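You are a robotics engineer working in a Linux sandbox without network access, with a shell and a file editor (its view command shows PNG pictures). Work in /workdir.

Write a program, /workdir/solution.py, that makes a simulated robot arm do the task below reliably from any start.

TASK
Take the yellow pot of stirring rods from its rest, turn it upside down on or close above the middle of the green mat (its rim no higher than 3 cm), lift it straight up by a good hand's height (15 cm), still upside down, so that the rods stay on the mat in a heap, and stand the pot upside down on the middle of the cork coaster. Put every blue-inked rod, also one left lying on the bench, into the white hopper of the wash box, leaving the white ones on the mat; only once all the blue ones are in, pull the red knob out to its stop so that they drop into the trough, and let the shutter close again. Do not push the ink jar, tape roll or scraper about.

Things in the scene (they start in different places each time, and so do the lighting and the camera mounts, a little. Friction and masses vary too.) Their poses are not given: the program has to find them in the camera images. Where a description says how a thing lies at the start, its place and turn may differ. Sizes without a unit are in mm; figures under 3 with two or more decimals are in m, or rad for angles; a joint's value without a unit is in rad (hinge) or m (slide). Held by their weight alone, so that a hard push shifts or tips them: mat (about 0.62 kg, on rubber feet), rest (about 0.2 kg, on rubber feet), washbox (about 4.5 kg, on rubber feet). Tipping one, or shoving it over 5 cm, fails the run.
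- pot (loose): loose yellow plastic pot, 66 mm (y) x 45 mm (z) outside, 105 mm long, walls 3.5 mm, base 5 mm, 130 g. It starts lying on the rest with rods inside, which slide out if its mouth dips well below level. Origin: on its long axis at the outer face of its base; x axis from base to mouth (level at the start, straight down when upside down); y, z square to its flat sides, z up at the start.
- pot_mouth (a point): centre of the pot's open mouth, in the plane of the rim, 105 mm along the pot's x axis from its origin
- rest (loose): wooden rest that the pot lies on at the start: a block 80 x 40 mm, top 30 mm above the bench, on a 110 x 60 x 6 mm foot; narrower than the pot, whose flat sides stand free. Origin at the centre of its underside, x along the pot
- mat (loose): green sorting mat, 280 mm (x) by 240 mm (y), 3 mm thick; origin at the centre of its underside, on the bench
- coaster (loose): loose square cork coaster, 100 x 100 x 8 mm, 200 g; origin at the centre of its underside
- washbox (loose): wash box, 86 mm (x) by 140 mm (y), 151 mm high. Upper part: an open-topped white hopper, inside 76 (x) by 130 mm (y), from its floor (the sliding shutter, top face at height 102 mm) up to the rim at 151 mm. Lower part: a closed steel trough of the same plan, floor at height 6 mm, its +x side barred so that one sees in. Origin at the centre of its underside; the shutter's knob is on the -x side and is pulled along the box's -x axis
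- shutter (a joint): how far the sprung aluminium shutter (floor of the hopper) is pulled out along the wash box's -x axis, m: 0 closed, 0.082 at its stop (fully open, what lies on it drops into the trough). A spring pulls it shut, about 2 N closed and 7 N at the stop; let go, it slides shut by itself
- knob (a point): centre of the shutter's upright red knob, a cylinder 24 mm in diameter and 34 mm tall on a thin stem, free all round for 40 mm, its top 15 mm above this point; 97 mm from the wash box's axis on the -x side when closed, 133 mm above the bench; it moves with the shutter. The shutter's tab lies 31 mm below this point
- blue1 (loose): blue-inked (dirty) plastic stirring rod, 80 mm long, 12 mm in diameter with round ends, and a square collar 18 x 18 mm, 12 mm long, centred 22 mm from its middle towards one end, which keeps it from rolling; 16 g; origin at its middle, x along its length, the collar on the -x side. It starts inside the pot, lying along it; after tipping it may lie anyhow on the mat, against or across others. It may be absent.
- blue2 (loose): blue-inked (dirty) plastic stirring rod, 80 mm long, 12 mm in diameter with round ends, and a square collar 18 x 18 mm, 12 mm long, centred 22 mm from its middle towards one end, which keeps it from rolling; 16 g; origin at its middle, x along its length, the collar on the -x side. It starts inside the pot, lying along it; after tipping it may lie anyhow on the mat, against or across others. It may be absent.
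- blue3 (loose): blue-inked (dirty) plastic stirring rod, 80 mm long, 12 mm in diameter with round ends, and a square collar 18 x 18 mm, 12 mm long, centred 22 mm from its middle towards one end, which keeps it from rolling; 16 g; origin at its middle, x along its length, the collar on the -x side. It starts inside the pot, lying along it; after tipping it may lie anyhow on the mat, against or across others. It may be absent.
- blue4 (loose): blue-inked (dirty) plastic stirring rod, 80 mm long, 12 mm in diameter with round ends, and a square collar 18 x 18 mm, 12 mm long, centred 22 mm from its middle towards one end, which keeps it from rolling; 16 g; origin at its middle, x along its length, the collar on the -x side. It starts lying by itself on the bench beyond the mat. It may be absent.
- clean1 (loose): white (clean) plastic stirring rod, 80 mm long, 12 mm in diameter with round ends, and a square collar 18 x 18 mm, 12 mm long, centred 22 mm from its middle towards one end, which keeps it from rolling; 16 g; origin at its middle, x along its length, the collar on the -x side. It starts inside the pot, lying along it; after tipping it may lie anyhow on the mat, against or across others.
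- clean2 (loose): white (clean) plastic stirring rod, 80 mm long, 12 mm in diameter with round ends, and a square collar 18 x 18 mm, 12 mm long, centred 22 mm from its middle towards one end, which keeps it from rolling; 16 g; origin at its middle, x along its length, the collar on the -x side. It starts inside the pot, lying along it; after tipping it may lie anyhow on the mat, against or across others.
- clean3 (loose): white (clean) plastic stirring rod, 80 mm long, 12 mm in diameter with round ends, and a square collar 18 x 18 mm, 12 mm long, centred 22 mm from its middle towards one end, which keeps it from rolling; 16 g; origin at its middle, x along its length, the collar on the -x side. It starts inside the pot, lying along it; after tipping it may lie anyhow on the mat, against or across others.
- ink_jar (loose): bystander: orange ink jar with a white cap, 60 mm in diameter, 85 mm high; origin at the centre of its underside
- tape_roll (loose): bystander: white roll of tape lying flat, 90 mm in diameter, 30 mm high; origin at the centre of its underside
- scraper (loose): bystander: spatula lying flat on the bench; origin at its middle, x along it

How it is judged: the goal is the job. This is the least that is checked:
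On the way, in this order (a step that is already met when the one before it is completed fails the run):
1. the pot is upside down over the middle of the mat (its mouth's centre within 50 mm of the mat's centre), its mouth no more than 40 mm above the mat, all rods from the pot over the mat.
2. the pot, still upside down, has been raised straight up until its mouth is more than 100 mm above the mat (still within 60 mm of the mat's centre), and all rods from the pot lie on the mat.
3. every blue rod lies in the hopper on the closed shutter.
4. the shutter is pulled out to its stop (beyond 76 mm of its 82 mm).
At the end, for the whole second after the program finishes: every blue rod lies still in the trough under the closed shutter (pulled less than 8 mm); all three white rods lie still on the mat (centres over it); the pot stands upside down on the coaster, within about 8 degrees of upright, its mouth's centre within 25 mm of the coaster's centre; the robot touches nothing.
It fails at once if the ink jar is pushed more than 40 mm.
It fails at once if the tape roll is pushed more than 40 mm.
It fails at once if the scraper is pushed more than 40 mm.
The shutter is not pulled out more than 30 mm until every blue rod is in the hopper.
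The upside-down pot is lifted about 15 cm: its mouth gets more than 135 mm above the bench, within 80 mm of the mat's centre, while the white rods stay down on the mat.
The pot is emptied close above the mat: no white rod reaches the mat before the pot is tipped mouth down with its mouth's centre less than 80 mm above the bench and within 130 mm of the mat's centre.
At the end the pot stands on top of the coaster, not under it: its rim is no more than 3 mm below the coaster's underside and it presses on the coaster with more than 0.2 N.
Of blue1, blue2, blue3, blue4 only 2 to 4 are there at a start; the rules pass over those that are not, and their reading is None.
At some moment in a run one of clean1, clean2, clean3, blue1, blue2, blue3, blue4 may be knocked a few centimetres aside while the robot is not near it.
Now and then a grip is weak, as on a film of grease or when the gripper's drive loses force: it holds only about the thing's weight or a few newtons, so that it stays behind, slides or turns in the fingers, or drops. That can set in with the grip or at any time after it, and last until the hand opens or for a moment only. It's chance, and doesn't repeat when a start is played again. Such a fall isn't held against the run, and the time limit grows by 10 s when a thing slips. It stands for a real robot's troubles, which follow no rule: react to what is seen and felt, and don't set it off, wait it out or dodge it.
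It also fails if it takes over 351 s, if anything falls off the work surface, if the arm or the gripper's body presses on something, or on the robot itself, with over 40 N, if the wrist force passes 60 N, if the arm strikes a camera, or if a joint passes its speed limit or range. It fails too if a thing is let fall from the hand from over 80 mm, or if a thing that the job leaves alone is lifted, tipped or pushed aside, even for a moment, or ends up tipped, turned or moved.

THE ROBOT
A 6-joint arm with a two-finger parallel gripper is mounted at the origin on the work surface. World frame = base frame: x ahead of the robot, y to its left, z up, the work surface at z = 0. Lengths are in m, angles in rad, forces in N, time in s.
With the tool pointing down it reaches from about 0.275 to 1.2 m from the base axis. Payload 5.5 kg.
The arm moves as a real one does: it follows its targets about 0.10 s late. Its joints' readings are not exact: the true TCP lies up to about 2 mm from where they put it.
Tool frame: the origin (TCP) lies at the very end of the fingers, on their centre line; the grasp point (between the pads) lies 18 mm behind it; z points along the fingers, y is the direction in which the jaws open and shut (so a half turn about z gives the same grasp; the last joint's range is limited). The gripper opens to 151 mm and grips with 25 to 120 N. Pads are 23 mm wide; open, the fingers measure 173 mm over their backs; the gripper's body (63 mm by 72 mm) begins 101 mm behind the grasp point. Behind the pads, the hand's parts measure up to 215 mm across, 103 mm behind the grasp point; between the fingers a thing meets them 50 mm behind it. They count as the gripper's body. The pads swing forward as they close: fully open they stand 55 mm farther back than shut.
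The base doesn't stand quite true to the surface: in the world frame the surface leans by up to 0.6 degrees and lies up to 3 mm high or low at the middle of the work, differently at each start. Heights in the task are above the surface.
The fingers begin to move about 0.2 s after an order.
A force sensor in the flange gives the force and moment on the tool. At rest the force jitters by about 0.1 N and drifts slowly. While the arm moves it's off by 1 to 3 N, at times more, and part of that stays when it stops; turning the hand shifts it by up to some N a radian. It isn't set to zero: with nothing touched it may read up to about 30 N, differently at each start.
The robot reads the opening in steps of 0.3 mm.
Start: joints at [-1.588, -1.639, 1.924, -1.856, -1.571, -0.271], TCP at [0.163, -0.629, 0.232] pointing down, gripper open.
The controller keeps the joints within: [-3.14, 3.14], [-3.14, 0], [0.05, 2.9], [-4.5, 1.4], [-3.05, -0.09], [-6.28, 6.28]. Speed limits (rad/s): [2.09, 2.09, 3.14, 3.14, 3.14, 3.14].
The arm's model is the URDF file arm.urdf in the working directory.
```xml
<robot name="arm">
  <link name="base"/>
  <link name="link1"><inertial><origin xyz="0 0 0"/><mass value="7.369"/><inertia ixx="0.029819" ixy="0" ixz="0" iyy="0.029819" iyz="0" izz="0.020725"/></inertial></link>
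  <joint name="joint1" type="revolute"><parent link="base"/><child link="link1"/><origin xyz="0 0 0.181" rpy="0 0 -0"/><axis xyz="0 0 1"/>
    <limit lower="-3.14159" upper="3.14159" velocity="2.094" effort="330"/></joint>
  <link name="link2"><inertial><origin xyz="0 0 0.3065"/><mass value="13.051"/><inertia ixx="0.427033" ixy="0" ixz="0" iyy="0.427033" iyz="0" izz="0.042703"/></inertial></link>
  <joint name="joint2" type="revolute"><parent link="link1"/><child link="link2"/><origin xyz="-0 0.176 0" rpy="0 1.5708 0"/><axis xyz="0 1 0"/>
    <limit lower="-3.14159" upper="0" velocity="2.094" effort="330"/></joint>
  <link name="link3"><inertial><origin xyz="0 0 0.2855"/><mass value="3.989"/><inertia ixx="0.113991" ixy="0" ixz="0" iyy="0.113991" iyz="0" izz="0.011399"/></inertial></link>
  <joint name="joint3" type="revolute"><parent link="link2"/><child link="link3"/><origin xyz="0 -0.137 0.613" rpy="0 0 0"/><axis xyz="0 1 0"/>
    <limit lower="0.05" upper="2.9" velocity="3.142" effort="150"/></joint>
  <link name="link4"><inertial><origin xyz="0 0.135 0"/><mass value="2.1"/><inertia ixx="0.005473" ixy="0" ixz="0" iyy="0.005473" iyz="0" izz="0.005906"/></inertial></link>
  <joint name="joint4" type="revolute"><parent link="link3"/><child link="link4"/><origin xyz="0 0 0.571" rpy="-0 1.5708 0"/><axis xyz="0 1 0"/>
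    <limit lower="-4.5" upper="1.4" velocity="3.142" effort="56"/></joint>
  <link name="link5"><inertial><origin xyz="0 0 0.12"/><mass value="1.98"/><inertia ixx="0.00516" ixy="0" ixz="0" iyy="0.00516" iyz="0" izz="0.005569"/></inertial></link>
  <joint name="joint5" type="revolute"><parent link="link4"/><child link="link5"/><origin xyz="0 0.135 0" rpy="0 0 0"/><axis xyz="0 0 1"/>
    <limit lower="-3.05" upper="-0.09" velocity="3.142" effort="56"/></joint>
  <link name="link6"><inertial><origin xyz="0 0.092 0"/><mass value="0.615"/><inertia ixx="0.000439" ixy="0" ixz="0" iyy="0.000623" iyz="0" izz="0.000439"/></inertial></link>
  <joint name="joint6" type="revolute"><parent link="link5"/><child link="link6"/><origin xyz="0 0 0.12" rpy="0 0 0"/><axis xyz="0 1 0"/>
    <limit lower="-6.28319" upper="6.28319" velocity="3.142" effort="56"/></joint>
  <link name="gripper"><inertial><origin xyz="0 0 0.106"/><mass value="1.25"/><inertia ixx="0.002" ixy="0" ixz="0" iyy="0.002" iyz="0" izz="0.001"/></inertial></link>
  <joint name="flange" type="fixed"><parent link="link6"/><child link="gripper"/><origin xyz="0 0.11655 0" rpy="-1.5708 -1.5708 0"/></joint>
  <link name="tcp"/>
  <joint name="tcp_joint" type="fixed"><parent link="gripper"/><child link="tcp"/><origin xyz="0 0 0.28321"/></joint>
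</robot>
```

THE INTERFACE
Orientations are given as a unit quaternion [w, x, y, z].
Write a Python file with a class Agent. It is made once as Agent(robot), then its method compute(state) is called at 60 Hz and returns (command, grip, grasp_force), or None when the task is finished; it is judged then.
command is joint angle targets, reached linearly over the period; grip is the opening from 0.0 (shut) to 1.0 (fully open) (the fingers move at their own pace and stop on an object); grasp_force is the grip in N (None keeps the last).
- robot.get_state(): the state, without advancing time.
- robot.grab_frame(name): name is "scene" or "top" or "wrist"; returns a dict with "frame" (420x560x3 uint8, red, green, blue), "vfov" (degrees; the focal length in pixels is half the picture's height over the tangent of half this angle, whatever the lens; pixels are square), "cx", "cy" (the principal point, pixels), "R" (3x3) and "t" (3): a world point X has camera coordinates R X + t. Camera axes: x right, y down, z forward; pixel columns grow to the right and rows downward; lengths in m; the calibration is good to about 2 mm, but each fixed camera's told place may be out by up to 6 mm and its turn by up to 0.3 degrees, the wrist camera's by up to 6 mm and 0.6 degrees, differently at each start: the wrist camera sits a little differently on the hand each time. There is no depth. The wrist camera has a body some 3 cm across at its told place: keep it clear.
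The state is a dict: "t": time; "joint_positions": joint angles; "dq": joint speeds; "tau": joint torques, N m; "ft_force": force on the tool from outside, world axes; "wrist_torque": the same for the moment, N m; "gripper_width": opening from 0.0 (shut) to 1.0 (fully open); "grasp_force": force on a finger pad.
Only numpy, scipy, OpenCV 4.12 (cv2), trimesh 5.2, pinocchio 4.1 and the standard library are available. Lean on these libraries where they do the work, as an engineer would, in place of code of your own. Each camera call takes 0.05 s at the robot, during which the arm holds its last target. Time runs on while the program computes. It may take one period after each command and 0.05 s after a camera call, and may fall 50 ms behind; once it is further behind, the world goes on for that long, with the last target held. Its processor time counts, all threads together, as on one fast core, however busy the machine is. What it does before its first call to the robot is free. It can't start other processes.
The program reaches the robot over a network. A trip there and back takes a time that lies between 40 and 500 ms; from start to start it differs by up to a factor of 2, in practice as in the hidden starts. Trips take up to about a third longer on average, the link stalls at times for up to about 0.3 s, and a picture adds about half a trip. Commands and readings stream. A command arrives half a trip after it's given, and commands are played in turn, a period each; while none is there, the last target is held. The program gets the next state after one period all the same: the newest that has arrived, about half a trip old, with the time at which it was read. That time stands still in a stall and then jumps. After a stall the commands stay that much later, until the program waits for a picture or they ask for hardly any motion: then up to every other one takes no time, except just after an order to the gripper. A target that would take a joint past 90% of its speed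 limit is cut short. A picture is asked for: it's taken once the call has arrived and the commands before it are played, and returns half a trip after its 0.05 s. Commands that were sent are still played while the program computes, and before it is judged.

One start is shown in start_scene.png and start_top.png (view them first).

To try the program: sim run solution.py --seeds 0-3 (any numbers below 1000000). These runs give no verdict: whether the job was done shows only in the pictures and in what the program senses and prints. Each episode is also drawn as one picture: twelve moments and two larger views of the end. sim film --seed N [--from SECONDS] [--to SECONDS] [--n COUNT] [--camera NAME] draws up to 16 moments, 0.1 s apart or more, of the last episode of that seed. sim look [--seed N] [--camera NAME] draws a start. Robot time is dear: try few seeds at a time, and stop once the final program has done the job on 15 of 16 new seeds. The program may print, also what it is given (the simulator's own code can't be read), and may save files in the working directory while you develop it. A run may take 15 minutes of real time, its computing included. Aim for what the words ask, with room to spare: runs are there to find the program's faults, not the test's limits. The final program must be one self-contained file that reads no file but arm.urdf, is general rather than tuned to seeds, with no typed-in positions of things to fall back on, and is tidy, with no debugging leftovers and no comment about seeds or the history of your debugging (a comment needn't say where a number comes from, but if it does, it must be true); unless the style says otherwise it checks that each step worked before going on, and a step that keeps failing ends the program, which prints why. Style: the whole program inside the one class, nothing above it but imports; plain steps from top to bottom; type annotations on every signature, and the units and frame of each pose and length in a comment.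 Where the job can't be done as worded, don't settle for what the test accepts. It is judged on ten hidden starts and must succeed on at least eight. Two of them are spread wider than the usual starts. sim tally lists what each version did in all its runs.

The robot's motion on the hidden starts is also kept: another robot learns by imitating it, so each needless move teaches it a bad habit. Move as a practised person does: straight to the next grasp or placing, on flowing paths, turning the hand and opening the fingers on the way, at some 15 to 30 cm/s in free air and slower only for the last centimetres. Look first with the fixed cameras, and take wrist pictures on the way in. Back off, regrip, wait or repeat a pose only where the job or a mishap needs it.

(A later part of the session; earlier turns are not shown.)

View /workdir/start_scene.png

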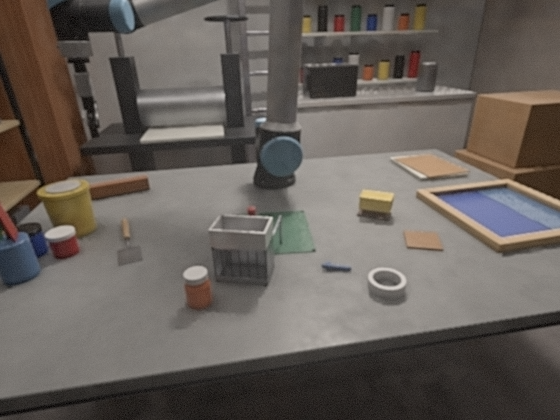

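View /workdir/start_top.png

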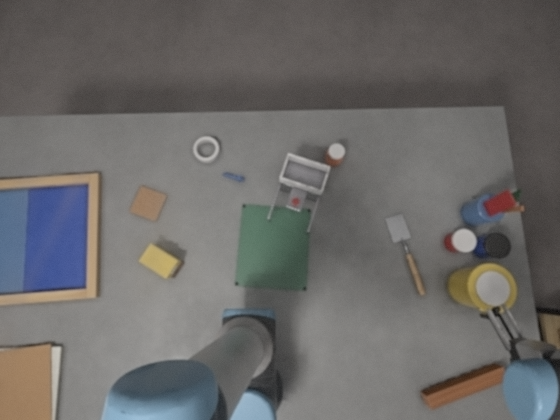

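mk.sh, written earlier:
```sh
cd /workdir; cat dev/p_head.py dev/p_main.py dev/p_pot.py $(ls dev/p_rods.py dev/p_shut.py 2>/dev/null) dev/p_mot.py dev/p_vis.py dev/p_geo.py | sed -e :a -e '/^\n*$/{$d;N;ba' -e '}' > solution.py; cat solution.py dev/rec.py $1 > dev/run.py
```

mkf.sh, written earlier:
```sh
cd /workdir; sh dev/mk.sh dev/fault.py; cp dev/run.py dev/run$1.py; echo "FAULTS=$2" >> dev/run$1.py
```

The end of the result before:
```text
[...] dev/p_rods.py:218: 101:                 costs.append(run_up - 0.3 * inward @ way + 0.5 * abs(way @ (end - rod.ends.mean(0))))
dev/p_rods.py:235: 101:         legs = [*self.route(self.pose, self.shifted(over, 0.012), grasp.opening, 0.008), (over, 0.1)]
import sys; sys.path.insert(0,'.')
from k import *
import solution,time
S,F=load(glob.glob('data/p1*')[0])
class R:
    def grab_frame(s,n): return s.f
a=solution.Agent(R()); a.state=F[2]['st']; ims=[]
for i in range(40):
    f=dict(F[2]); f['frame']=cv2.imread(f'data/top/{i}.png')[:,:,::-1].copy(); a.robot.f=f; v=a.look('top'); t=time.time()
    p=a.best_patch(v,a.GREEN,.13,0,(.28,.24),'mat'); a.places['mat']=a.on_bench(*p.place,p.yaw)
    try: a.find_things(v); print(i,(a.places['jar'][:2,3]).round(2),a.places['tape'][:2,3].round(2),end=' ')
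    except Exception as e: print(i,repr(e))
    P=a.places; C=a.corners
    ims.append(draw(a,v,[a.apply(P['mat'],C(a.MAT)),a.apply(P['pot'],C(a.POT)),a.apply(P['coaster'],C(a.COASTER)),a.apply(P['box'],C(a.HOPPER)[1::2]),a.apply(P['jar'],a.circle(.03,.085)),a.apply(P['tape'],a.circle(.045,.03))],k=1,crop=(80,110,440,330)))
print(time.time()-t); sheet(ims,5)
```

```bash
cd /workdir && python3 - <<'E'
import sys; sys.path.insert(0,'dev')
from k import *
for fn in glob.glob('data/r_*')+glob.glob('data/old/r_1799220655*'):
    S,F=load(fn); t=np.array([s[0]['t'] for s in S]); runs=[];n=0
    for i in range(1,len(t)):
        if t[i]==t[i-1]: n+=1
        else:
            if n>=3: runs.append((round(t[i-1],1),n))
            n=0
    print(fn[-8:],(np.diff(t)==0).mean().round(3),runs)
    lead=[np.linalg.norm(fk(s[0]['joint_positions'])[:3,3]-s[3][:3]) for s in S if 'creep' in s[4]]
    print('   lead',np.percentile(lead,[50,90,99,100])*1e3)
E
```

```text
93e5.pkl 0.031 [(np.float64(1.1), 3), (np.float64(16.1), 12), (np.float64(20.3), 12), (np.float64(29.6), 3), (np.float64(34.3), 6), (np.float64(35.6), 5), (np.float64(44.7), 8), (np.float64(55.0), 9)]
   lead [ 2.1844  2.9561  4.4227 17.6028]
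29cd.pkl 0.042 [(np.float64(2.7), 10), (np.float64(12.9), 4), (np.float64(28.0), 3), (np.float64(30.1), 4), (np.float64(31.4), 6), (np.float64(32.6), 9), (np.float64(36.3), 12), (np.float64(38.3), 5), (np.float64(47.1), 7), (np.float64(48.2), 4), (np.float64(49.4), 8), (np.float64(62.7), 4), (np.float64(68.8), 9), (np.float64(69.7), 3), (np.float64(69.9), 6), (np.float64(70.6), 11)]
   lead [ 2.8351  3.8333 17.0724 19.5671]
ca97.pkl 0.023 [(np.float64(6.8), 8), (np.float64(10.9), 3), (np.float64(11.6), 4), (np.float64(13.5), 12), (np.float64(17.6), 4), (np.float64(18.1), 7), (np.float64(21.5), 15), (np.float64(23.7), 10), (np.float64(26.9), 8), (np.float64(39.4), 9), (np.float64(64.4), 14), (np.float64(69.9), 4)]
   lead [2.3903 3.262  3.551  3.8811]
6516.pkl 0.033 [(np.float64(2.2), 14), (np.float64(11.0), 12), (np.float64(14.8), 4), (np.float64(17.6), 7), (np.float64(26.1), 10), (np.float64(39.8), 9)]
   lead [ 3.1275  5.4154  8.9482 10.23  ]
0a38.pkl 0.022 [(np.float64(12.1), 7), (np.float64(17.1), 4), (np.float64(20.9), 7), (np.float64(32.5), 3), (np.float64(36.4), 10), (np.float64(57.6), 13)]
   lead [2.0229 2.9982 4.1646 4.7049]
dfc3.pkl 0.044 [(np.float64(0.9), 8), (np.float64(4.8), 14), (np.float64(6.9), 3), (np.float64(13.0), 7), (np.float64(26.3), 7), (np.float64(29.2), 6), (np.float64(31.9), 3), (np.float64(32.7), 7), (np.float64(48.0), 7)]
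   lead [3.5939 5.5589 7.5541 8.9711]
59eb.pkl 0.037 [(np.float64(3.7), 13), (np.float64(13.1), 6), (np.float64(15.1), 9), (np.float64(18.5), 8), (np.float64(20.0), 3), (np.float64(22.3), 4), (np.float64(39.4), 5), (np.float64(44.7), 8), (np.float64(45.9), 5), (np.float64(47.4), 4), (np.float64(53.6), 13)]
   lead [ 2.5631  5.922  20.8173 25.341 ]
```

```bash
cd /workdir && python3 - <<'E'
import sys; sys.path.insert(0,'dev'); from ed import *
sub('p_mot.py','        If that rises by','    def command','''        If that rises by `limit` (N), return to just before where it began and give True. The
        commands never run far ahead of the readings, so a stalled link cannot hide a touch.
        """
        path = np.linspace(self.pose, goal, int(seconds * self.RATE) + 2)
        sent, forces = [self.joints], []
        for _ in range(len(path) + 2 * self.RATE):
            if len(sent) == len(path):
                return False
            if np.linalg.norm(self.measured_tcp() - self.pose[:3]) < 0.004:
                yield from self.command(path[len(sent)])
                sent.append(self.joints)
            else:
                yield
            forces.append(self.state["ft_force"] @ against)
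            if forces[-1] - np.median(forces[-20:]) > limit and len(sent) > 1:
                break
        reached = np.abs(sent - self.state["joint_positions"]).sum(1).argmin()
        yield from self.command(path[0] + (reached - 5) * (path[1] - path[0]))
        return True

''')
rep('p_mot.py','''lost, self.lost_at = True, self.tool_at(self.state["joint_positions"])[:3, 3]''','''lost, self.lost_at = True, self.measured_tcp()''')
rep('p_mot.py','''    def opening(self)''','''    def measured_tcp(self) -> np.ndarray:
        """Where (m) the joints' readings put the TCP."""
        return self.tool_at(self.state["joint_positions"])[:3, 3]

    def opening(self)''')
sub('p_mot.py','            self.grip, free, openings','            if not least <','''            self.grip, free, openings = shut, self.state["ft_force"] @ self.UP, [self.opening()]
            for _ in range(3 * self.RATE):
                read_at, pressing = self.state["t"], self.state["ft_force"] @ self.UP - free > 8.0
                yield from self.command(self.shifted(self.pose, 0.0002 * pressing))
                if self.state["t"] > read_at:
                    openings.append(self.opening())
                stopped = len(openings) > 7 and np.ptp(openings[-6:]) < 0.0004
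                if stopped and (openings[-1] < openings[0] - 0.002 or self.grip_is_firm()):
                    break
''')
rep('p_pot.py','Find how the pot sits in the fingers; set it down if it cannot be stood upside down so.','Find how the pot sits in the fingers; set it down if it has turned too far in them.')
rep('p_pot.py','''            turned = self.placement(middle, [0, 0, self.nearest_angle(patch.yaw + turn, yaw, np.pi)])
            pot, share = self.fit(view, yellow, self.corners(box) - box.mean(0),
                                  turned @ self.placement([0, 0, 0], [0, dip, 0]),
''','''            along = self.nearest_angle(patch.yaw + turn, yaw, np.pi)
            guess = self.placement(middle, [0, 0, along]) @ self.placement([0, 0, 0], [0, dip, 0])
            pot, share = self.fit(view, yellow, self.corners(box) - box.mean(0), guess,
''')
rep('p_rods.py','''        return rod.score > 0.9 and -0.06 < self.inside_mat(self.rod_points(rod.ends, [0])[0]) < 0.006''','''        middle = self.rod_points(rod.ends, [0])[0]
        return rod.score > 0.9 and -0.06 < self.inside_mat(middle) < 0.006''')
rep('p_rods.py','''            grasps.append(SimpleNamespace(
                rod=rod, cost=cost, width=width, opening=width + play, margin=min(margin, play / 2),
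                pose=pose, entry=pose if entry is None else np.r_[entry[:2], pose[2:]], above=above))''','''            entry = pose if entry is None else np.r_[entry[:2], pose[2:]]
            grasps.append(SimpleNamespace(
                rod=rod, pose=pose, entry=entry, width=width, opening=width + play,
                margin=min(margin, play / 2), above=above, cost=cost))''')
rep('p_rods.py','''        above = np.max((centres[:, 2] + radii)[apart.min(1) < 0.06], initial=axis[:, 2].max() + 0.01)''','''        above = max([axis[:, 2].max() + 0.01, *(centres[:, 2] + radii)[apart.min(1) < 0.06]])''')
rep('p_rods.py','''        for (along, width), far in product(((-0.028, collar), (0.024, 0.012)), (0.057, 0.068, 0.08)):''','''        near_ends = ((-0.028, collar), (0.024, 0.012))  # m: along the rod, and its width there
        for (along, width), far in product(near_ends, (0.057, 0.068, 0.08)):''')
sub('p_rods.py','        inward = self.places','        self.require(pushes','''        middle, pushes, costs = rod.ends.mean(0), [], []
        inward, yaws = self.places["mat"][:3, 3] - middle, np.radians(range(0, 360, 20))
        for end, yaw, run_up in product(rod.ends, yaws, (0.03, 0.05, 0.07)):
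            way, hand_yaw = self.heading(yaw), self.nearest_angle(yaw, self.pose[3], np.pi / 2)
            start, stop = (np.r_[(end + far * way)[:2], rod.floor + 0.005, hand_yaw, 0.0]
                           for far in (-run_up, 0.005))
            poses = (self.shifted(start, 0.05), start, stop)
            if (cdist([start[:2]], taken[:, :2]).min() > 0.027
                    and min(self.clearance(pose, 0.0) for pose in poses) > 0.004
                    and self.distance_to_things(end + 0.045 * way) > 0.01):
                pushes.append((start, stop, way, run_up))
                costs.append(run_up - 0.3 * inward @ way + 0.5 * abs(way @ (end - middle)))
''')
rep('p_rods.py','run_up / 0.025','run_up / 0.018')
rep('p_rods.py','''        legs = [*self.route(self.pose, self.shifted(over, 0.012), grasp.opening, 0.008), (over, 0.1)]''','''        legs = self.route(self.pose, self.shifted(over, 0.012), grasp.opening, 0.008)''')
rep('p_rods.py','[*legs, (down, 0.06)]','[*legs, (over, 0.1), (down, 0.06)]')
rep('p_rods.py','[*legs, (feel, 0.06)]','[*legs, (over, 0.1), (feel, 0.06)]')
sub('p_rods.py','    def plan_grasp','    def loosen','''    def plan_grasp(self, wanted: Rods, rods: Rods, clutter: np.ndarray) -> SimpleNamespace | None:
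        """The cheapest grasp on one of the wanted rods for which the hand has room."""
        grasps = [grasp for rod in wanted if rod.score > 0
                  for grasp in self.grasps_on(rod, rods, clutter)]
        best, lowest = None, np.inf
        for grasp in sorted(grasps, key=attrgetter("cost")):
            if grasp.cost >= lowest:
                break
            poses = (grasp.pose, grasp.entry, self.shifted(grasp.entry, 0.03))
            gap = min(self.clearance(pose, grasp.opening) for pose in poses)
            cost = grasp.cost + 1000 * max(0.012 - gap, 0)
            if gap > 0.002 and cost < lowest and self.reach(poses):
                best, lowest = grasp, cost
        return best

''')
sub('p_rods.py','        grasp = self.plan_grasp(wanted, rods)','        staying =','''        grasp = self.plan_grasp(wanted, rods, self.clutter)
        if grasp is None:  # the clutter may be mere glare: feel the way down through it
            grasp = self.plan_grasp(wanted, rods, np.zeros((0, 3)))
            if grasp is None:
                yield from self.loosen(wanted[0], rods)
                self.rod_sites.insert(0, self.site_of(wanted[0], rods))
                return
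            grasp.margin = 0.0
''')
rep('rec.py','{g.entry is not None}','{g.entry is not g.pose} lean {g.pose[4]}')
rep('t3.py',"if __name__","if 0 and __name__")
rep('t2.py',"a.on_bench(*p.place,p.yaw)","a.on_bench(p.place,p.yaw); a.overview=v")
rep('t2.py',"a.find_things(v)","a.find_things_round_mat()")
E
sh dev/mk.sh; awk 'length>100{print FILENAME":"FNR": "length": "$0}' dev/p_*.py; python3 dev/t2.py | cut -c1-400; python3 dev/t4.py 0 99 data/r_* data/old/r_1799220655*
```

```text
0 [ 0.75 -0.14] [0.74 0.13] 1 [ 0.79 -0.12] [0.71 0.15] 2 [ 0.73 -0.11] [0.74 0.14] 3 [ 0.75 -0.18] [0.81 0.09] 4 [ 0.71 -0.19] [0.63 0.04] 5 [ 0.74 -0.09] [0.78 0.15] 6 [ 0.75 -0.1 ] [0.74 0.13] 7 [ 0.71 -0.19] [0.72 0.11] 8 [ 0.88 -0.14] [0.73 0.2 ] 9 [ 0.8  -0.02] [0.75 0.13] 10 [ 0.74 -0.12] [0.75 0.16] 11 [ 0.75 -0.18] [0.74 0.09] 12 [ 0.76 -0.17] [0.77 0.19] 13 [ 0.75 -0.15] [0.78 0.16] 14 [
93e5.pkl 32.4167 b1.3[9,6] w1.8[9,6] w1.7[9,7] w1.7[9,6] 7
93e5.pkl 39.65 b1.2[9,6] w0.9[9,32] 88
93e5.pkl 46.8917 b1.2[9,8] 43
ca97.pkl 30.1333 b1.2[29,9] b1.2[26,15] b0.9[31,27] b0.9[29,10] w1.2[10,7] 31
ca97.pkl 35.9083 b1.4[10,6] b1.1[26,34] b1.0[28,9] b0.5[19,23] w1.2[8,6] w0.9[31,6] 8
ca97.pkl 41.1917 b1.4[9,6] b1.2[27,17] b1.2[25,38] b0.9[22,19] w1.1[35,6] w1.0[9,6] 6
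ca97.pkl 49.5833 b1.3[20,6] b1.2[24,18] b0.8[23,38] 193
ca97.pkl 58.3417 b1.5[27,7] b1.1[13,6] w1.7[10,6] w1.7[10,6] w1.0[9,6] 0
ca97.pkl 67.175 b1.2[15,8] w1.7[9,6] w1.6[9,6] w1.6[12,6] 94
29cd.pkl 28.35 b1.4[20,6] b1.4[25,23] b1.2[9,6] w1.8[9,6] w1.3[9,6] 24
29cd.pkl 36.075 b0.7[11,7] b1.1[9,6] 6
29cd.pkl 44.3667 b1.4[9,6] b0.6[9,23] w0.8[3,6] w0.9[36,6] 6
29cd.pkl 52.9833 b1.3[22,6] b1.2[10,16] w1.8[10,6] w1.8[9,6] w1.3[10,6] 0
29cd.pkl 62.3667 b1.3[19,11] w1.8[11,6] w1.6[12,8] w1.1[3,11] 4
0a38.pkl 21.2 b1.4[30,16] b1.2[10,6] b1.2[9,6] b0.6[9,8] w1.6[9,6] w1.0[9,6] 45
0a38.pkl 30.1667 b1.4[29,15] b1.2[10,6] w1.3[9,6] w1.5[9,6] w0.9[6,13] 2
0a38.pkl 38.3083 b1.2[11,6] w1.7[10,6] w1.4[10,6] 110
0a38.pkl 46.0 b1.0[9,6] 0
59eb.pkl 20.7833 b1.5[11,11] b1.4[12,31] b1.2[10,6] w1.7[10,6] w1.6[9,6] w1.0[9,6] 0
59eb.pkl 29.6833 b1.2[10,6] b1.2[12,9] w1.7[9,6] w1.7[12,6] w1.5[12,7] 0
59eb.pkl 38.7083 b1.2[9,6] w1.8[11,6] w1.7[11,6] w1.7[10,6] 0
59eb.pkl 48.875  0
6516.pkl 20.6167 b1.3[10,24] b1.2[9,6] w1.8[11,7] w1.8[11,6] w1.2[9,6] 0
6516.pkl 29.55 b1.2[9,6] w1.7[10,6] w1.8[11,6] w1.7[9,6] 0
dfc3.pkl 21.85 b1.5[9,6] b1.5[11,6] b1.3[9,6] w1.8[10,6] w1.8[9,6] w1.8[9,6] 0
dfc3.pkl 31.2167 b1.4[10,6] b1.3[10,6] w1.8[8,5] w1.7[11,6] w1.7[9,6] 143
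dfc3.pkl 40.2417 b1.3[9,8] w1.8[10,6] w1.8[10,6] w1.8[10,6] 0
dfc3.pkl 46.825 b1.3[9,6] w1.8[10,6] w1.8[10,6] w1.8[10,6] 0
```

```bash
cd /workdir && mv data/r_* data/old/; NEAR="s.box_distance(s.apply(np.linalg.inv(s.places['box']),s.pose[:3])*[1,1,0],s.HOPPER)"
sh dev/mkf.sh E "[('turn_pot_over','s.pose[4]<-1.1 and s.pose[2]>.1'),('drop_in_hopper',\"$NEAR<.045\")]"
cat > dev/hack.py <<'E'

_B2=Agent
class Agent(_B2):
    n=0; laid=False; endw=0
    def plan_grasp(s,w,r,c):
        s.n+=1
        if s.n<=2: return None
        if s.n==3:
            x=_B2.plan_grasp(s,[x for x in r if x.colour=='white' and x.near],r,c)
            if x: return x
        return _B2.plan_grasp(s,w,r,c)
    def grasps_on(s,rod,rods,c):
        G=_B2.grasps_on(s,rod,rods,c)
        E=[g for g in G if g.width>.03 and g.pose[4]>0]
        return E if E and rod.colour=='blue' and s.gap_between(rod,rods)>.03 else G
E
sh dev/mk.sh dev/hack.py; cp dev/run.py dev/runD.py; sh dev/mk.sh
(sim run dev/runD.py --seeds 15 > A.txt 2>&1 & sim run dev/runE.py --seeds 16 > B.txt 2>&1 & wait); cat A.txt B.txt; python3 dev/pk.py data/r_*
```

```text
seed 15: ran (62.56 s, 0.92 s of it while the program computed)
  peaks (forces smoothed over 0.04 s; joint_speed as a share of its limit): {'wrist_N': 14.53, 'joint_speed': 0.77}
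  printed:
    data/r_1799221812_df1d.pkl
    10.6 inhand 20.1 [ 44.8   0.  -37. ] yaw 37.0 bench [-0.09  0.14] -2.5 6
    14.6 inhand 20.5 [ 44.9  -0.3 -38.2] yaw 37.0 bench [-0.09  0.14] -2.5 6
    16.7 inhand 21.6 [ 44.5  -0.3 -38.3] yaw 37.0 bench [-0.09  0.14] -2.5 6
    18.0 creep hit, left [ 0.  -0.  -9.7 -0.   0. ]
    22.2 rods 2 b1.3[10,6] b1.2[11,6] w1.7[9,6] w1.1[9,8] w0.7[40,15] clutter 1
    22.2 s: no blue rod here can be gripped; pushing one free.
    30.3 rods 2 b1.4[9,11] b1.2[9,9] w1.7[10,6] w1.8[9,6] w1.3[11,6] clutter 85
    30.3 pick white cost 10.6 along -28 open 24 tip 3.4 margin 3.0 slide True lean 0.0
    33.8   width 16.3
    38.9 rods 2 b1.3[9,6] b1.3[11,7] w1.8[11,6] w1.5[10,6] clutter 74
    38.9 pick blue cost 3.0 along -26 open 29 tip 1.7 margin 3.5 slide False lean 0.0
    40.9   width 16.3
    43.0 box shift [-1.7  3.1  0. ] -0.2
    47.2 rods 2 b1.3[14,10] w1.8[11,6] w1.7[9,6] w1.6[9,7] clutter 0
    47.2 pick blue cost 4.6 along -41 open 31 tip 2.8 margin 4.0 slide False lean 0.0
    49.2   width 13.7
    51.2   rod hangs lower 13
    53.5 rods 1 b1.3[9,8] w1.7[14,18] w1.1[19,27] clutter 49
    53.5 pick blue cost 9.7 along -0 open 92 tip -6.8 margin 2.0 slide False lean 0.25
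    57.8   width 77.3
    60.8 s: stopped, because the arm cannot reach the next pose.
seed 15 drawn, picture: /workdir/pics/film_24_15.png
1 run
seed 16: ran (82.38 s, 1.09 s of it while the program computed)
  peaks (forces smoothed over 0.04 s; joint_speed as a share of its limit): {'wrist_N': 16.48, 'joint_speed': 0.77}
  printed:
    data/r_1799221812_af1b.pkl
    9.7 inhand 19.9 [ 45.5  -0.2 -36.6] yaw 54.0 bench [-0.36 -0.13] 3.0 6
    12.1 creep hit, left [  5.    6.9   0.7   0.  -10.5]
    14.0 FAULT turn_pot_over s.pose[4]<-1.1 and s.pose[2]>.1 [ 0.371  0.068  0.101  0.945 -1.223]
    15.2 s: the pot is not where it should be; looking for it.
    22.3 inhand 20.5 [ 45.8  -0.  -37.5] yaw 54.0 bench [-0.38 -0.12] 3.0 8
    26.2 inhand 20.0 [ 45.9  -0.1 -36.3] yaw 54.0 bench [-0.38 -0.12] 3.0 8
    28.1 inhand 20.1 [ 45.8  -0.2 -36.3] yaw 54.0 bench [-0.38 -0.12] 3.0 8
    30.0 creep hit, left [-0.  -0.  -6.2 -0.   0. ]
    34.1 rods 2 b1.4[19,6] b1.3[12,29] b1.2[10,9] b0.7[31,6] w1.7[10,6] w1.3[9,6] w1.4[12,5] clutter 3
    34.1 pick blue cost 2.5 along -17 open 34 tip 1.7 margin 4.0 slide False lean 0.0
    36.7   width 16.3
    38.0 FAULT drop_in_hopper s.box_distance(s.apply(np.linalg.inv(s.places['box']),s.pose[:3])*[1,1,0],s.HOPPER)<.045 [ 0.477 -0.089  0.179  1.345  0.   ]
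    38.9 box shift [ 2.7 -0.8  0. ] 0.7
    39.6 s: the blue rod is not held; looking for it.
    41.5 rods 1 b1.2[11,6] b0.6[12,14] clutter 2
    44.1 rods 2 b1.3[20,6] b1.3[13,10] b1.1[9,6] w1.8[9,6] w1.6[10,6] w1.5[9,6] clutter 0
    44.1 pick blue cost 1.8 along -2 open 19 tip 2.3 margin 3.5 slide False lean 0.0
    46.4   width 9.4
    53.4 rods 2 b1.3[12,10] b1.4[20,6] w1.6[9,6] w1.8[9,6] w1.5[10,6] clutter 0
    53.4 pick blue cost 10.8 along 23 open 18 tip 2.3 margin 3.0 slide True lean 0.0
    56.3   width 9.2
    61.8 rods 1 b1.3[9,6] w1.7[9,10] w1.5[9,26] w1.2[10,29] clutter 0
    61.8 pick blue cost 1.5 along -2 open 24 tip 2.3 margin 4.0 slide False lean 0.0
    63.7   width 9.4
    68.6 rods 1 b1.1[15,6] w0.9[35,6] clutter 19
    68.6 pick blue cost 1.5 along -2 open 24 tip 2.3 margin 4.0 slide False lean 0.0
    70.5   width 9.4
    78.1 creep hit, left [-6.9  0.4 -0.   0.   0. ]
    80.8 box shift [-0.4  0.   0.6] 0.2
    80.8 s: done; the blue rods are in the trough and the pot stands on the coaster.
seed 16 drawn, picture: /workdir/pics/film_25_16.png
1 run
data/r_1799221812_af1b.pkl
   12.2 [-4. -2. 15.] empty_pot_and_put_it_down/turn_pot_over/move/command
   30.1 [ 2.  5. 22.] empty_pot_and_put_it_down/stand_pot_on_coaster/open_fingers
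   78.2 [18. -3. -7.] work_shutter/pull_knob/wait
data/r_1799221812_df1d.pkl
   52.3 [ 12.  -4. -13.] put_blue_rods_in_hopper/visit/inspect/travel/move/command
   57.7 [-4.  4. 19.] put_blue_rods_in_hopper/visit/pick_up/pick_up/take_hold/command
```

View /workdir/pics/film_24_15.png

View /workdir/pics/film_25_16.png

```bash
cd /workdir && python3 dev/fl.py data/r_1799221812_df1d.pkl 51 53 6;  python3 dev/fl.py data/r_1799221812_df1d.pkl 56.5 61 12; python3 - <<'E'
import sys; sys.path.insert(0,'dev')
from k import *
S,F=load('data/r_1799221812_df1d.pkl'); print(S[-1][1],S[-1][3],S[-2][4]); print(F[-1]['ctx']['places']['box'],F[-1]['ctx']['load'][[0,-1]])
ims=[f['frame'] for f in F if f['name']=='wrist' and f['tag']=='drop_in_hopper']
S,F=load('data/r_1799221812_af1b.pkl')
ims+=[f['frame'] for f in F if f['name']=='wrist' and 38<f['st']['t']<43]+[f['frame'] for f in F if f['name']=='wrist' and 68<f['st']['t']<69]
sheet(ims,3)
E
```

View /workdir/m.png

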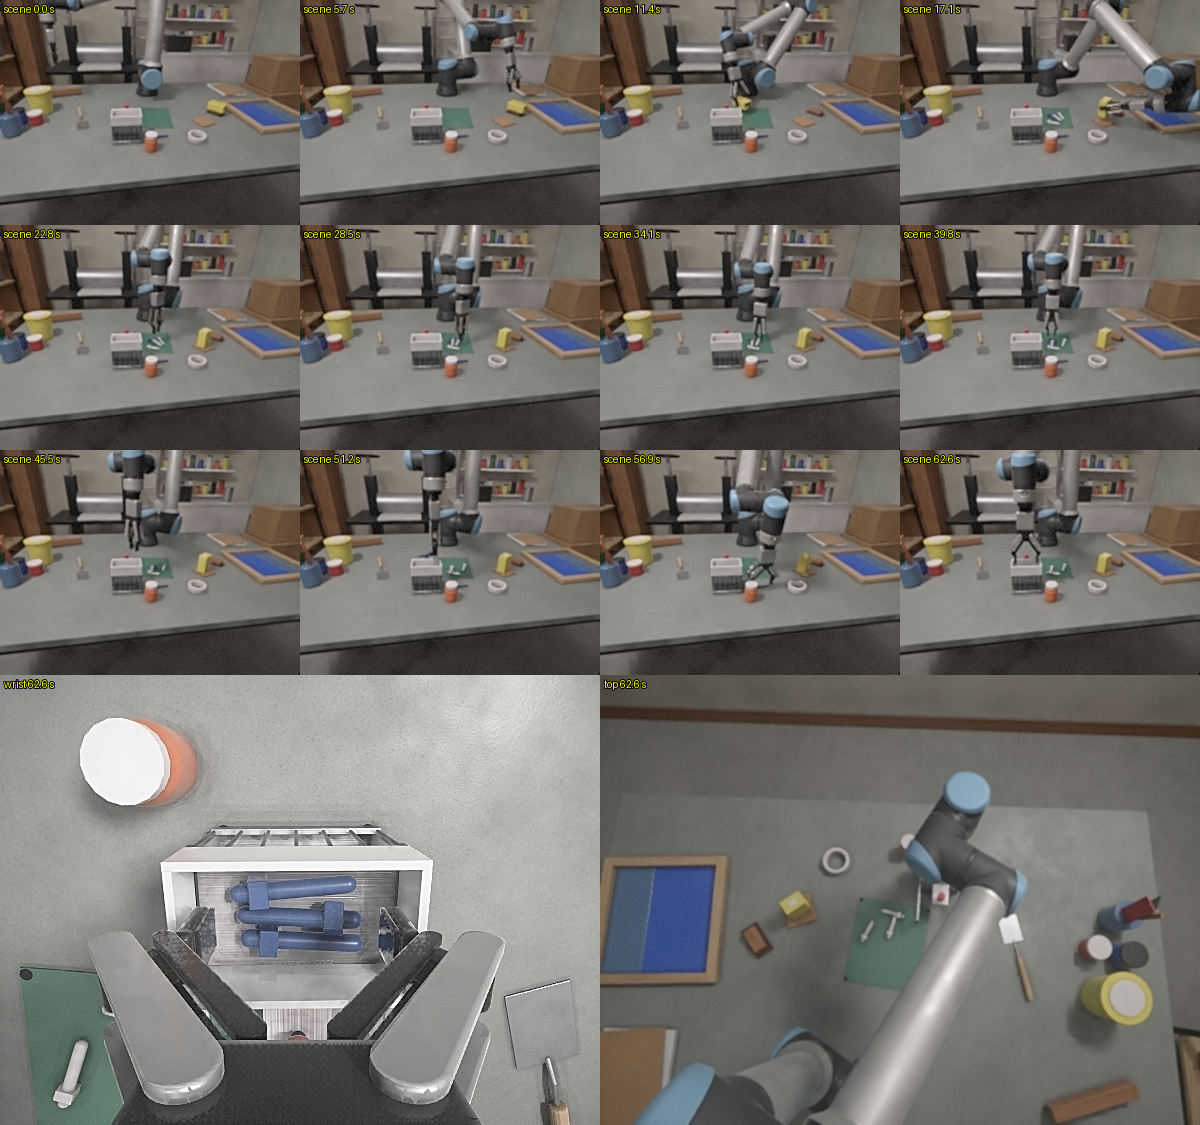

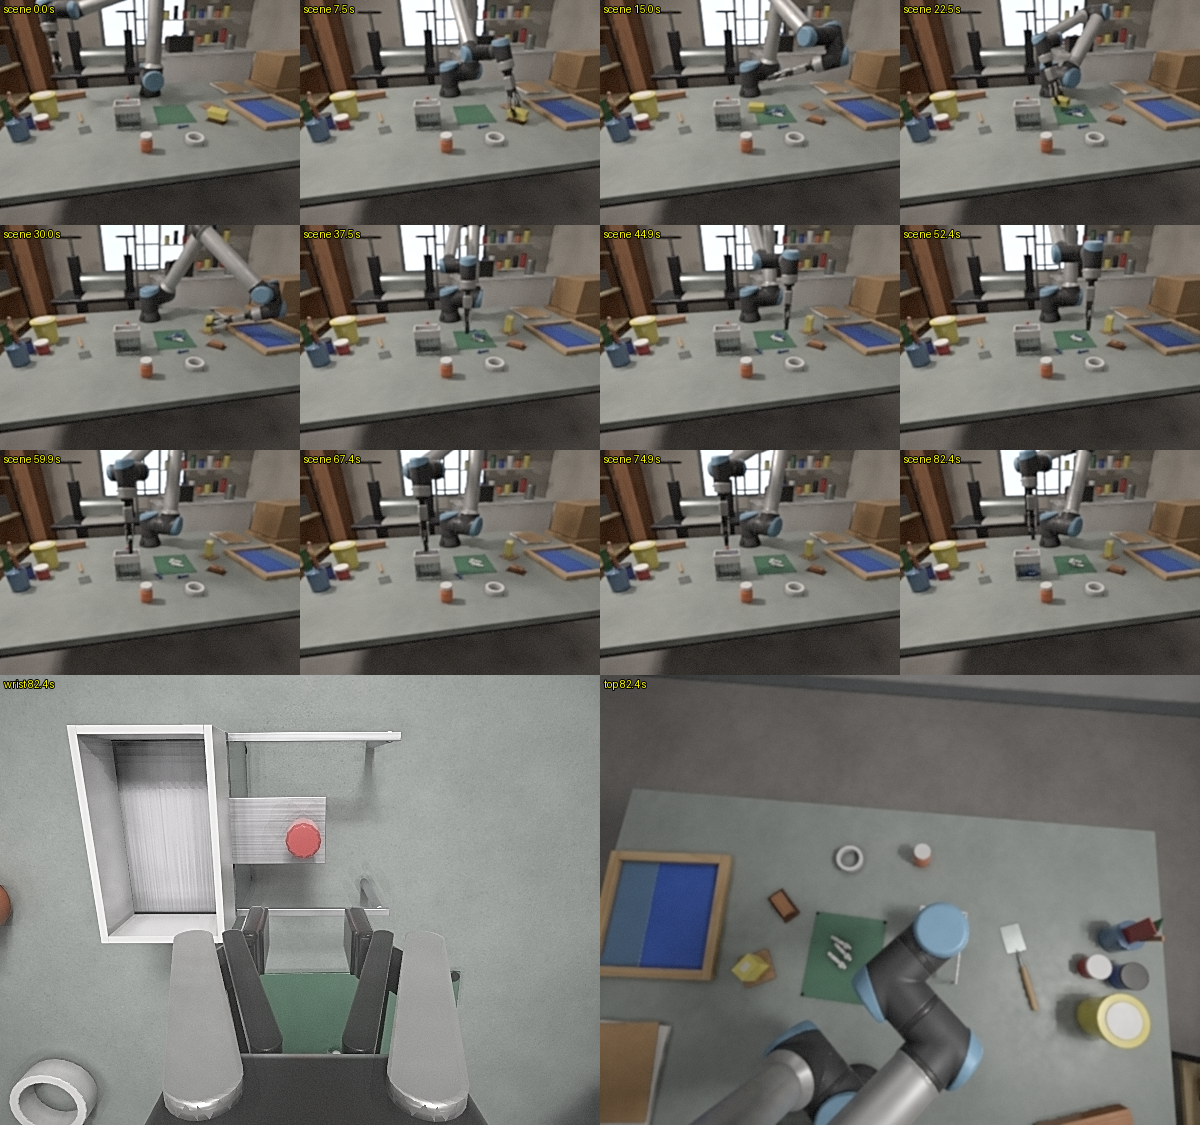

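```text
51.02 [ 661.4 -162.2  177.9] [-92.   0.] | [ 639.7 -146.8  178. ] 0.0 [-5.5 -8.2  6. ] 13.7 23.1 ['move', 'command']
51.12 [ 661.4 -162.2  177.9] [-92.   0.] | [ 654.6 -157.5  177.8] -0.0 [ -6.2 -10.4   6.3] 13.7 23.1 ['glance', 'wait']
51.44 [ 661.4 -162.2  177.8] [-92.   0.] | [ 661.4 -162.2  177.8] -0.0 [-6.8 -7.6  7.5] 13.7 23.1 ['move', 'command']
51.54 [ 661.4 -162.3  175. ] [-92.   0.] | [ 661.4 -162.2  177.8] -0.0 [-6.9 -7.9  7.6] 13.7 23.1 ['move', 'command']
51.64 [ 661.4 -162.4  164. ] [-92.   0.] | [ 661.4 -162.2  177.8] -0.0 [-6.7 -7.8  7.6] 13.7 23.1 ['move', 'command']
51.75 [ 661.4 -162.6  150. ] [-92.   0.] | [ 661.6 -162.3  176.2] 0.0 [-6.8 -7.1  8.5] 13.7 23.1 ['move', 'command']
51.85 [ 661.4 -162.7  142.4] [-92.   0.] | [ 661.8 -162.5  168.4] 0.0 [-6.4 -7.9  9.3] 13.7 23.1 ['move', 'command']
51.95 [ 661.4 -162.7  141.4] [-92.   0.] | [ 661.6 -162.6  155.1] 0.0 [-6.6 -7.4  7.5] 13.7 23.1 ['move', 'command']
52.03 [ 661.4 -162.7  141.4] [-92.   0.] | [ 661.2 -162.6  145.9] -0.0 [-7.  -8.1  6.3] 13.7 23.1 ['drop_in_hopper', 'open_fingers']
52.15 [ 661.4 -162.7  141.4] [-92.   0.] | [ 661.1 -162.6  141.4] -0.0 [-6.7 -7.9  7.1] 13.7 23.1 ['drop_in_hopper', 'open_fingers']
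52.25 [ 661.4 -162.7  141.4] [-92.   0.] | [ 661.3 -162.7  141.3] -0.0 [-7.  -7.6  7.7] 13.7 23.1 ['drop_in_hopper', 'open_fingers']
52.34 [ 661.4 -162.7  141.4] [-92.   0.] | [ 661.6 -162.7  141.4] -0.0 [  8.6 -10.7  -5.5] 22.4 7.0 ['move', 'command']
52.44 [ 661.4 -162.7  143.3] [-92.   0.] | [ 662.  -162.7  141.4] -0.0 [ 4.  -8.7 -0.5] 23.7 5.4 ['move', 'command']
52.54 [ 661.5 -162.6  152.5] [-92.   0.] | [ 662.1 -162.7  141.4] -0.0 [ 3.4 -8.7 -0.6] 23.7 5.1 ['move', 'command']
52.64 [ 662.7 -158.9  166.9] [-92.   0.] | [ 661.9 -162.6  142.1] -0.0 [ 3.1 -8.6 -2. ] 23.7 4.9 ['move', 'command']
52.75 [ 667.6 -144.6  175.9] [-91.   0.] | [ 661.3 -162.4  148.6] -0.0 [-7.2 -7.9  6. ] 23.7 0.0 ['move', 'command']
52.84 [ 674.9 -123.2  174.3] [-90.   0.] | [ 661.9 -160.7  160.3] -0.0 [-7.2 -9.5  7.1] 25.2 0.0 ['move', 'command']
52.94 [ 680.3 -107.4  160. ] [-89.   0.] | [ 665.7 -151.5  172.4] 0.0 [-7.4 -9.5  9.6] 30.0 0.0 ['move', 'command']
56.54 [677.4 -28.3   1.5] [-174.   14.] | [677.4 -28.3   5. ] 14.0 [-7.  -4.1  8.7] 92.1 0.0 ['creep', 'command']
56.73 [677.4 -28.3  -1.5] [-174.   14.] | [677.4 -28.3   2.2] 14.0 [-7.3 -3.8  8.6] 92.1 0.0 ['creep', 'command']
56.92 [677.4 -28.3  -4.5] [-174.   14.] | [677.4 -28.3  -0.6] 14.0 [-7.  -4.6  8.3] 92.1 0.0 ['creep', 'command']
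57.12 [677.4 -28.3  -7.5] [-174.   14.] | [677.4 -28.3  -3.7] 14.0 [-7.2 -3.9  8.7] 92.1 0.0 ['creep', 'command']
57.34 [677.4 -28.3  -9.7] [-174.   14.] | [677.4 -28.3  -7. ] 14.0 [-6.7 -4.   8.6] 92.1 0.0 ['take_hold', 'command']
57.53 [677.4 -28.3  -9.7] [-174.   14.] | [677.3 -28.3  -9.6] 14.0 [-7.  -4.1  8.2] 92.1 0.0 ['take_hold', 'command']
57.73 [677.4 -28.3  -9.5] [-174.   14.] | [677.4 -28.3  -9.7] 14.0 [-7.5 -2.5 26.7] 78.1 19.7 ['take_hold', 'command']
57.93 [677.4 -28.3  -8.9] [-174.   14.] | [677.8 -28.4  -9.3] 14.0 [-6.7 -3.6 13.9] 77.3 26.8 ['move', 'command']
58.12 [677.4 -28.3   3.9] [-174.   14.] | [677.5 -28.4  -9. ] 14.0 [-6.6 -4.4  8.8] 77.3 28.1 ['move', 'command']
58.34 [677.5 -31.9  34.1] [-174.   14.] | [677.1 -28.2   0.4] 14.0 [-7.1 -4.5  7.3] 77.3 28.2 ['move', 'command']
58.52 [678.1 -46.4  84.7] [-175.   13.] | [677.2 -29.8  23. ] 14.0 [-6.2 -3.9  6.6] 77.3 28.3 ['move', 'command']
58.73 [678.7 -62.9 137.9] [-175.   11.] | [677.8 -42.1  70.5] 13.0 [-5.2 -3.2  6.3] 77.3 28.3 ['move', 'command']
58.93 [679.9 -96.5 168. ] [-177.    9.] | [678.7 -59.1 126.2] 12.0 [-7.8 -4.2  8.3] 77.3 28.2 ['move', 'command']
59.14 [ 682.  -151.5  169.3] [-180.    4.] | [679.9 -82.  162.2] 10.0 [-7.2 -1.6  8.4] 77.3 28.2 ['move', 'command']
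59.33 [ 683.7 -196.2  169.3] [-182.    1.] | [ 681.6 -129.8  169.4] 6.0 [-7.1 -3.7  8.1] 77.3 28.2 ['move', 'command']
59.53 [ 683.9 -202.7  169.3] [-182.    0.] | [ 683.2 -182.2  169.3] 2.0 [-7.2 -5.8  7.7] 77.3 28.3 ['glance', 'wait']
59.96 [ 683.9 -202.7  168.1] [-182.    0.] | [ 683.9 -202.7  169.3] 0.0 [-6.9 -3.6  7.5] 77.3 28.3 ['move', 'command']
60.17 [ 683.9 -202.7  146. ] [-182.    0.] | [ 684.1 -202.8  168.3] -0.0 [-7.  -3.7  8.5] 77.3 28.3 ['move', 'command']
60.35 [ 683.9 -202.7  135.3] [-182.    0.] | [ 684.2 -202.8  153.4] -0.0 [-7.3 -3.1  8.2] 77.3 28.3 ['move', 'command']
60.57 [ 683.9 -202.7  135.3] [-182.    0.] | [ 683.6 -202.6  135.5] 0.0 [-6.8 -4.1  7.5] 77.3 28.3 ['drop_in_hopper', 'open_fingers']
[-0.5346 -1.4706  1.9352 -2.0354 -1.5708  5.7864] [ 0.6839 -0.2027  0.1353 -3.1794  0.    ] ['job', 'put_blue_rods_in_hopper', 'visit', 'drop_in_hopper', 'open_fingers']
Traceback (most recent call last):
  File "<stdin>", line 3, in <module>
IndexError: index 0 is out of bounds for axis 0 with size 0
```

```text
read_image /workdir/m.png failed: ret.returncode=1, ret.stderr=b'convert: the picture is 1920x6160 pixels; each side may be at most 4096\n'
```

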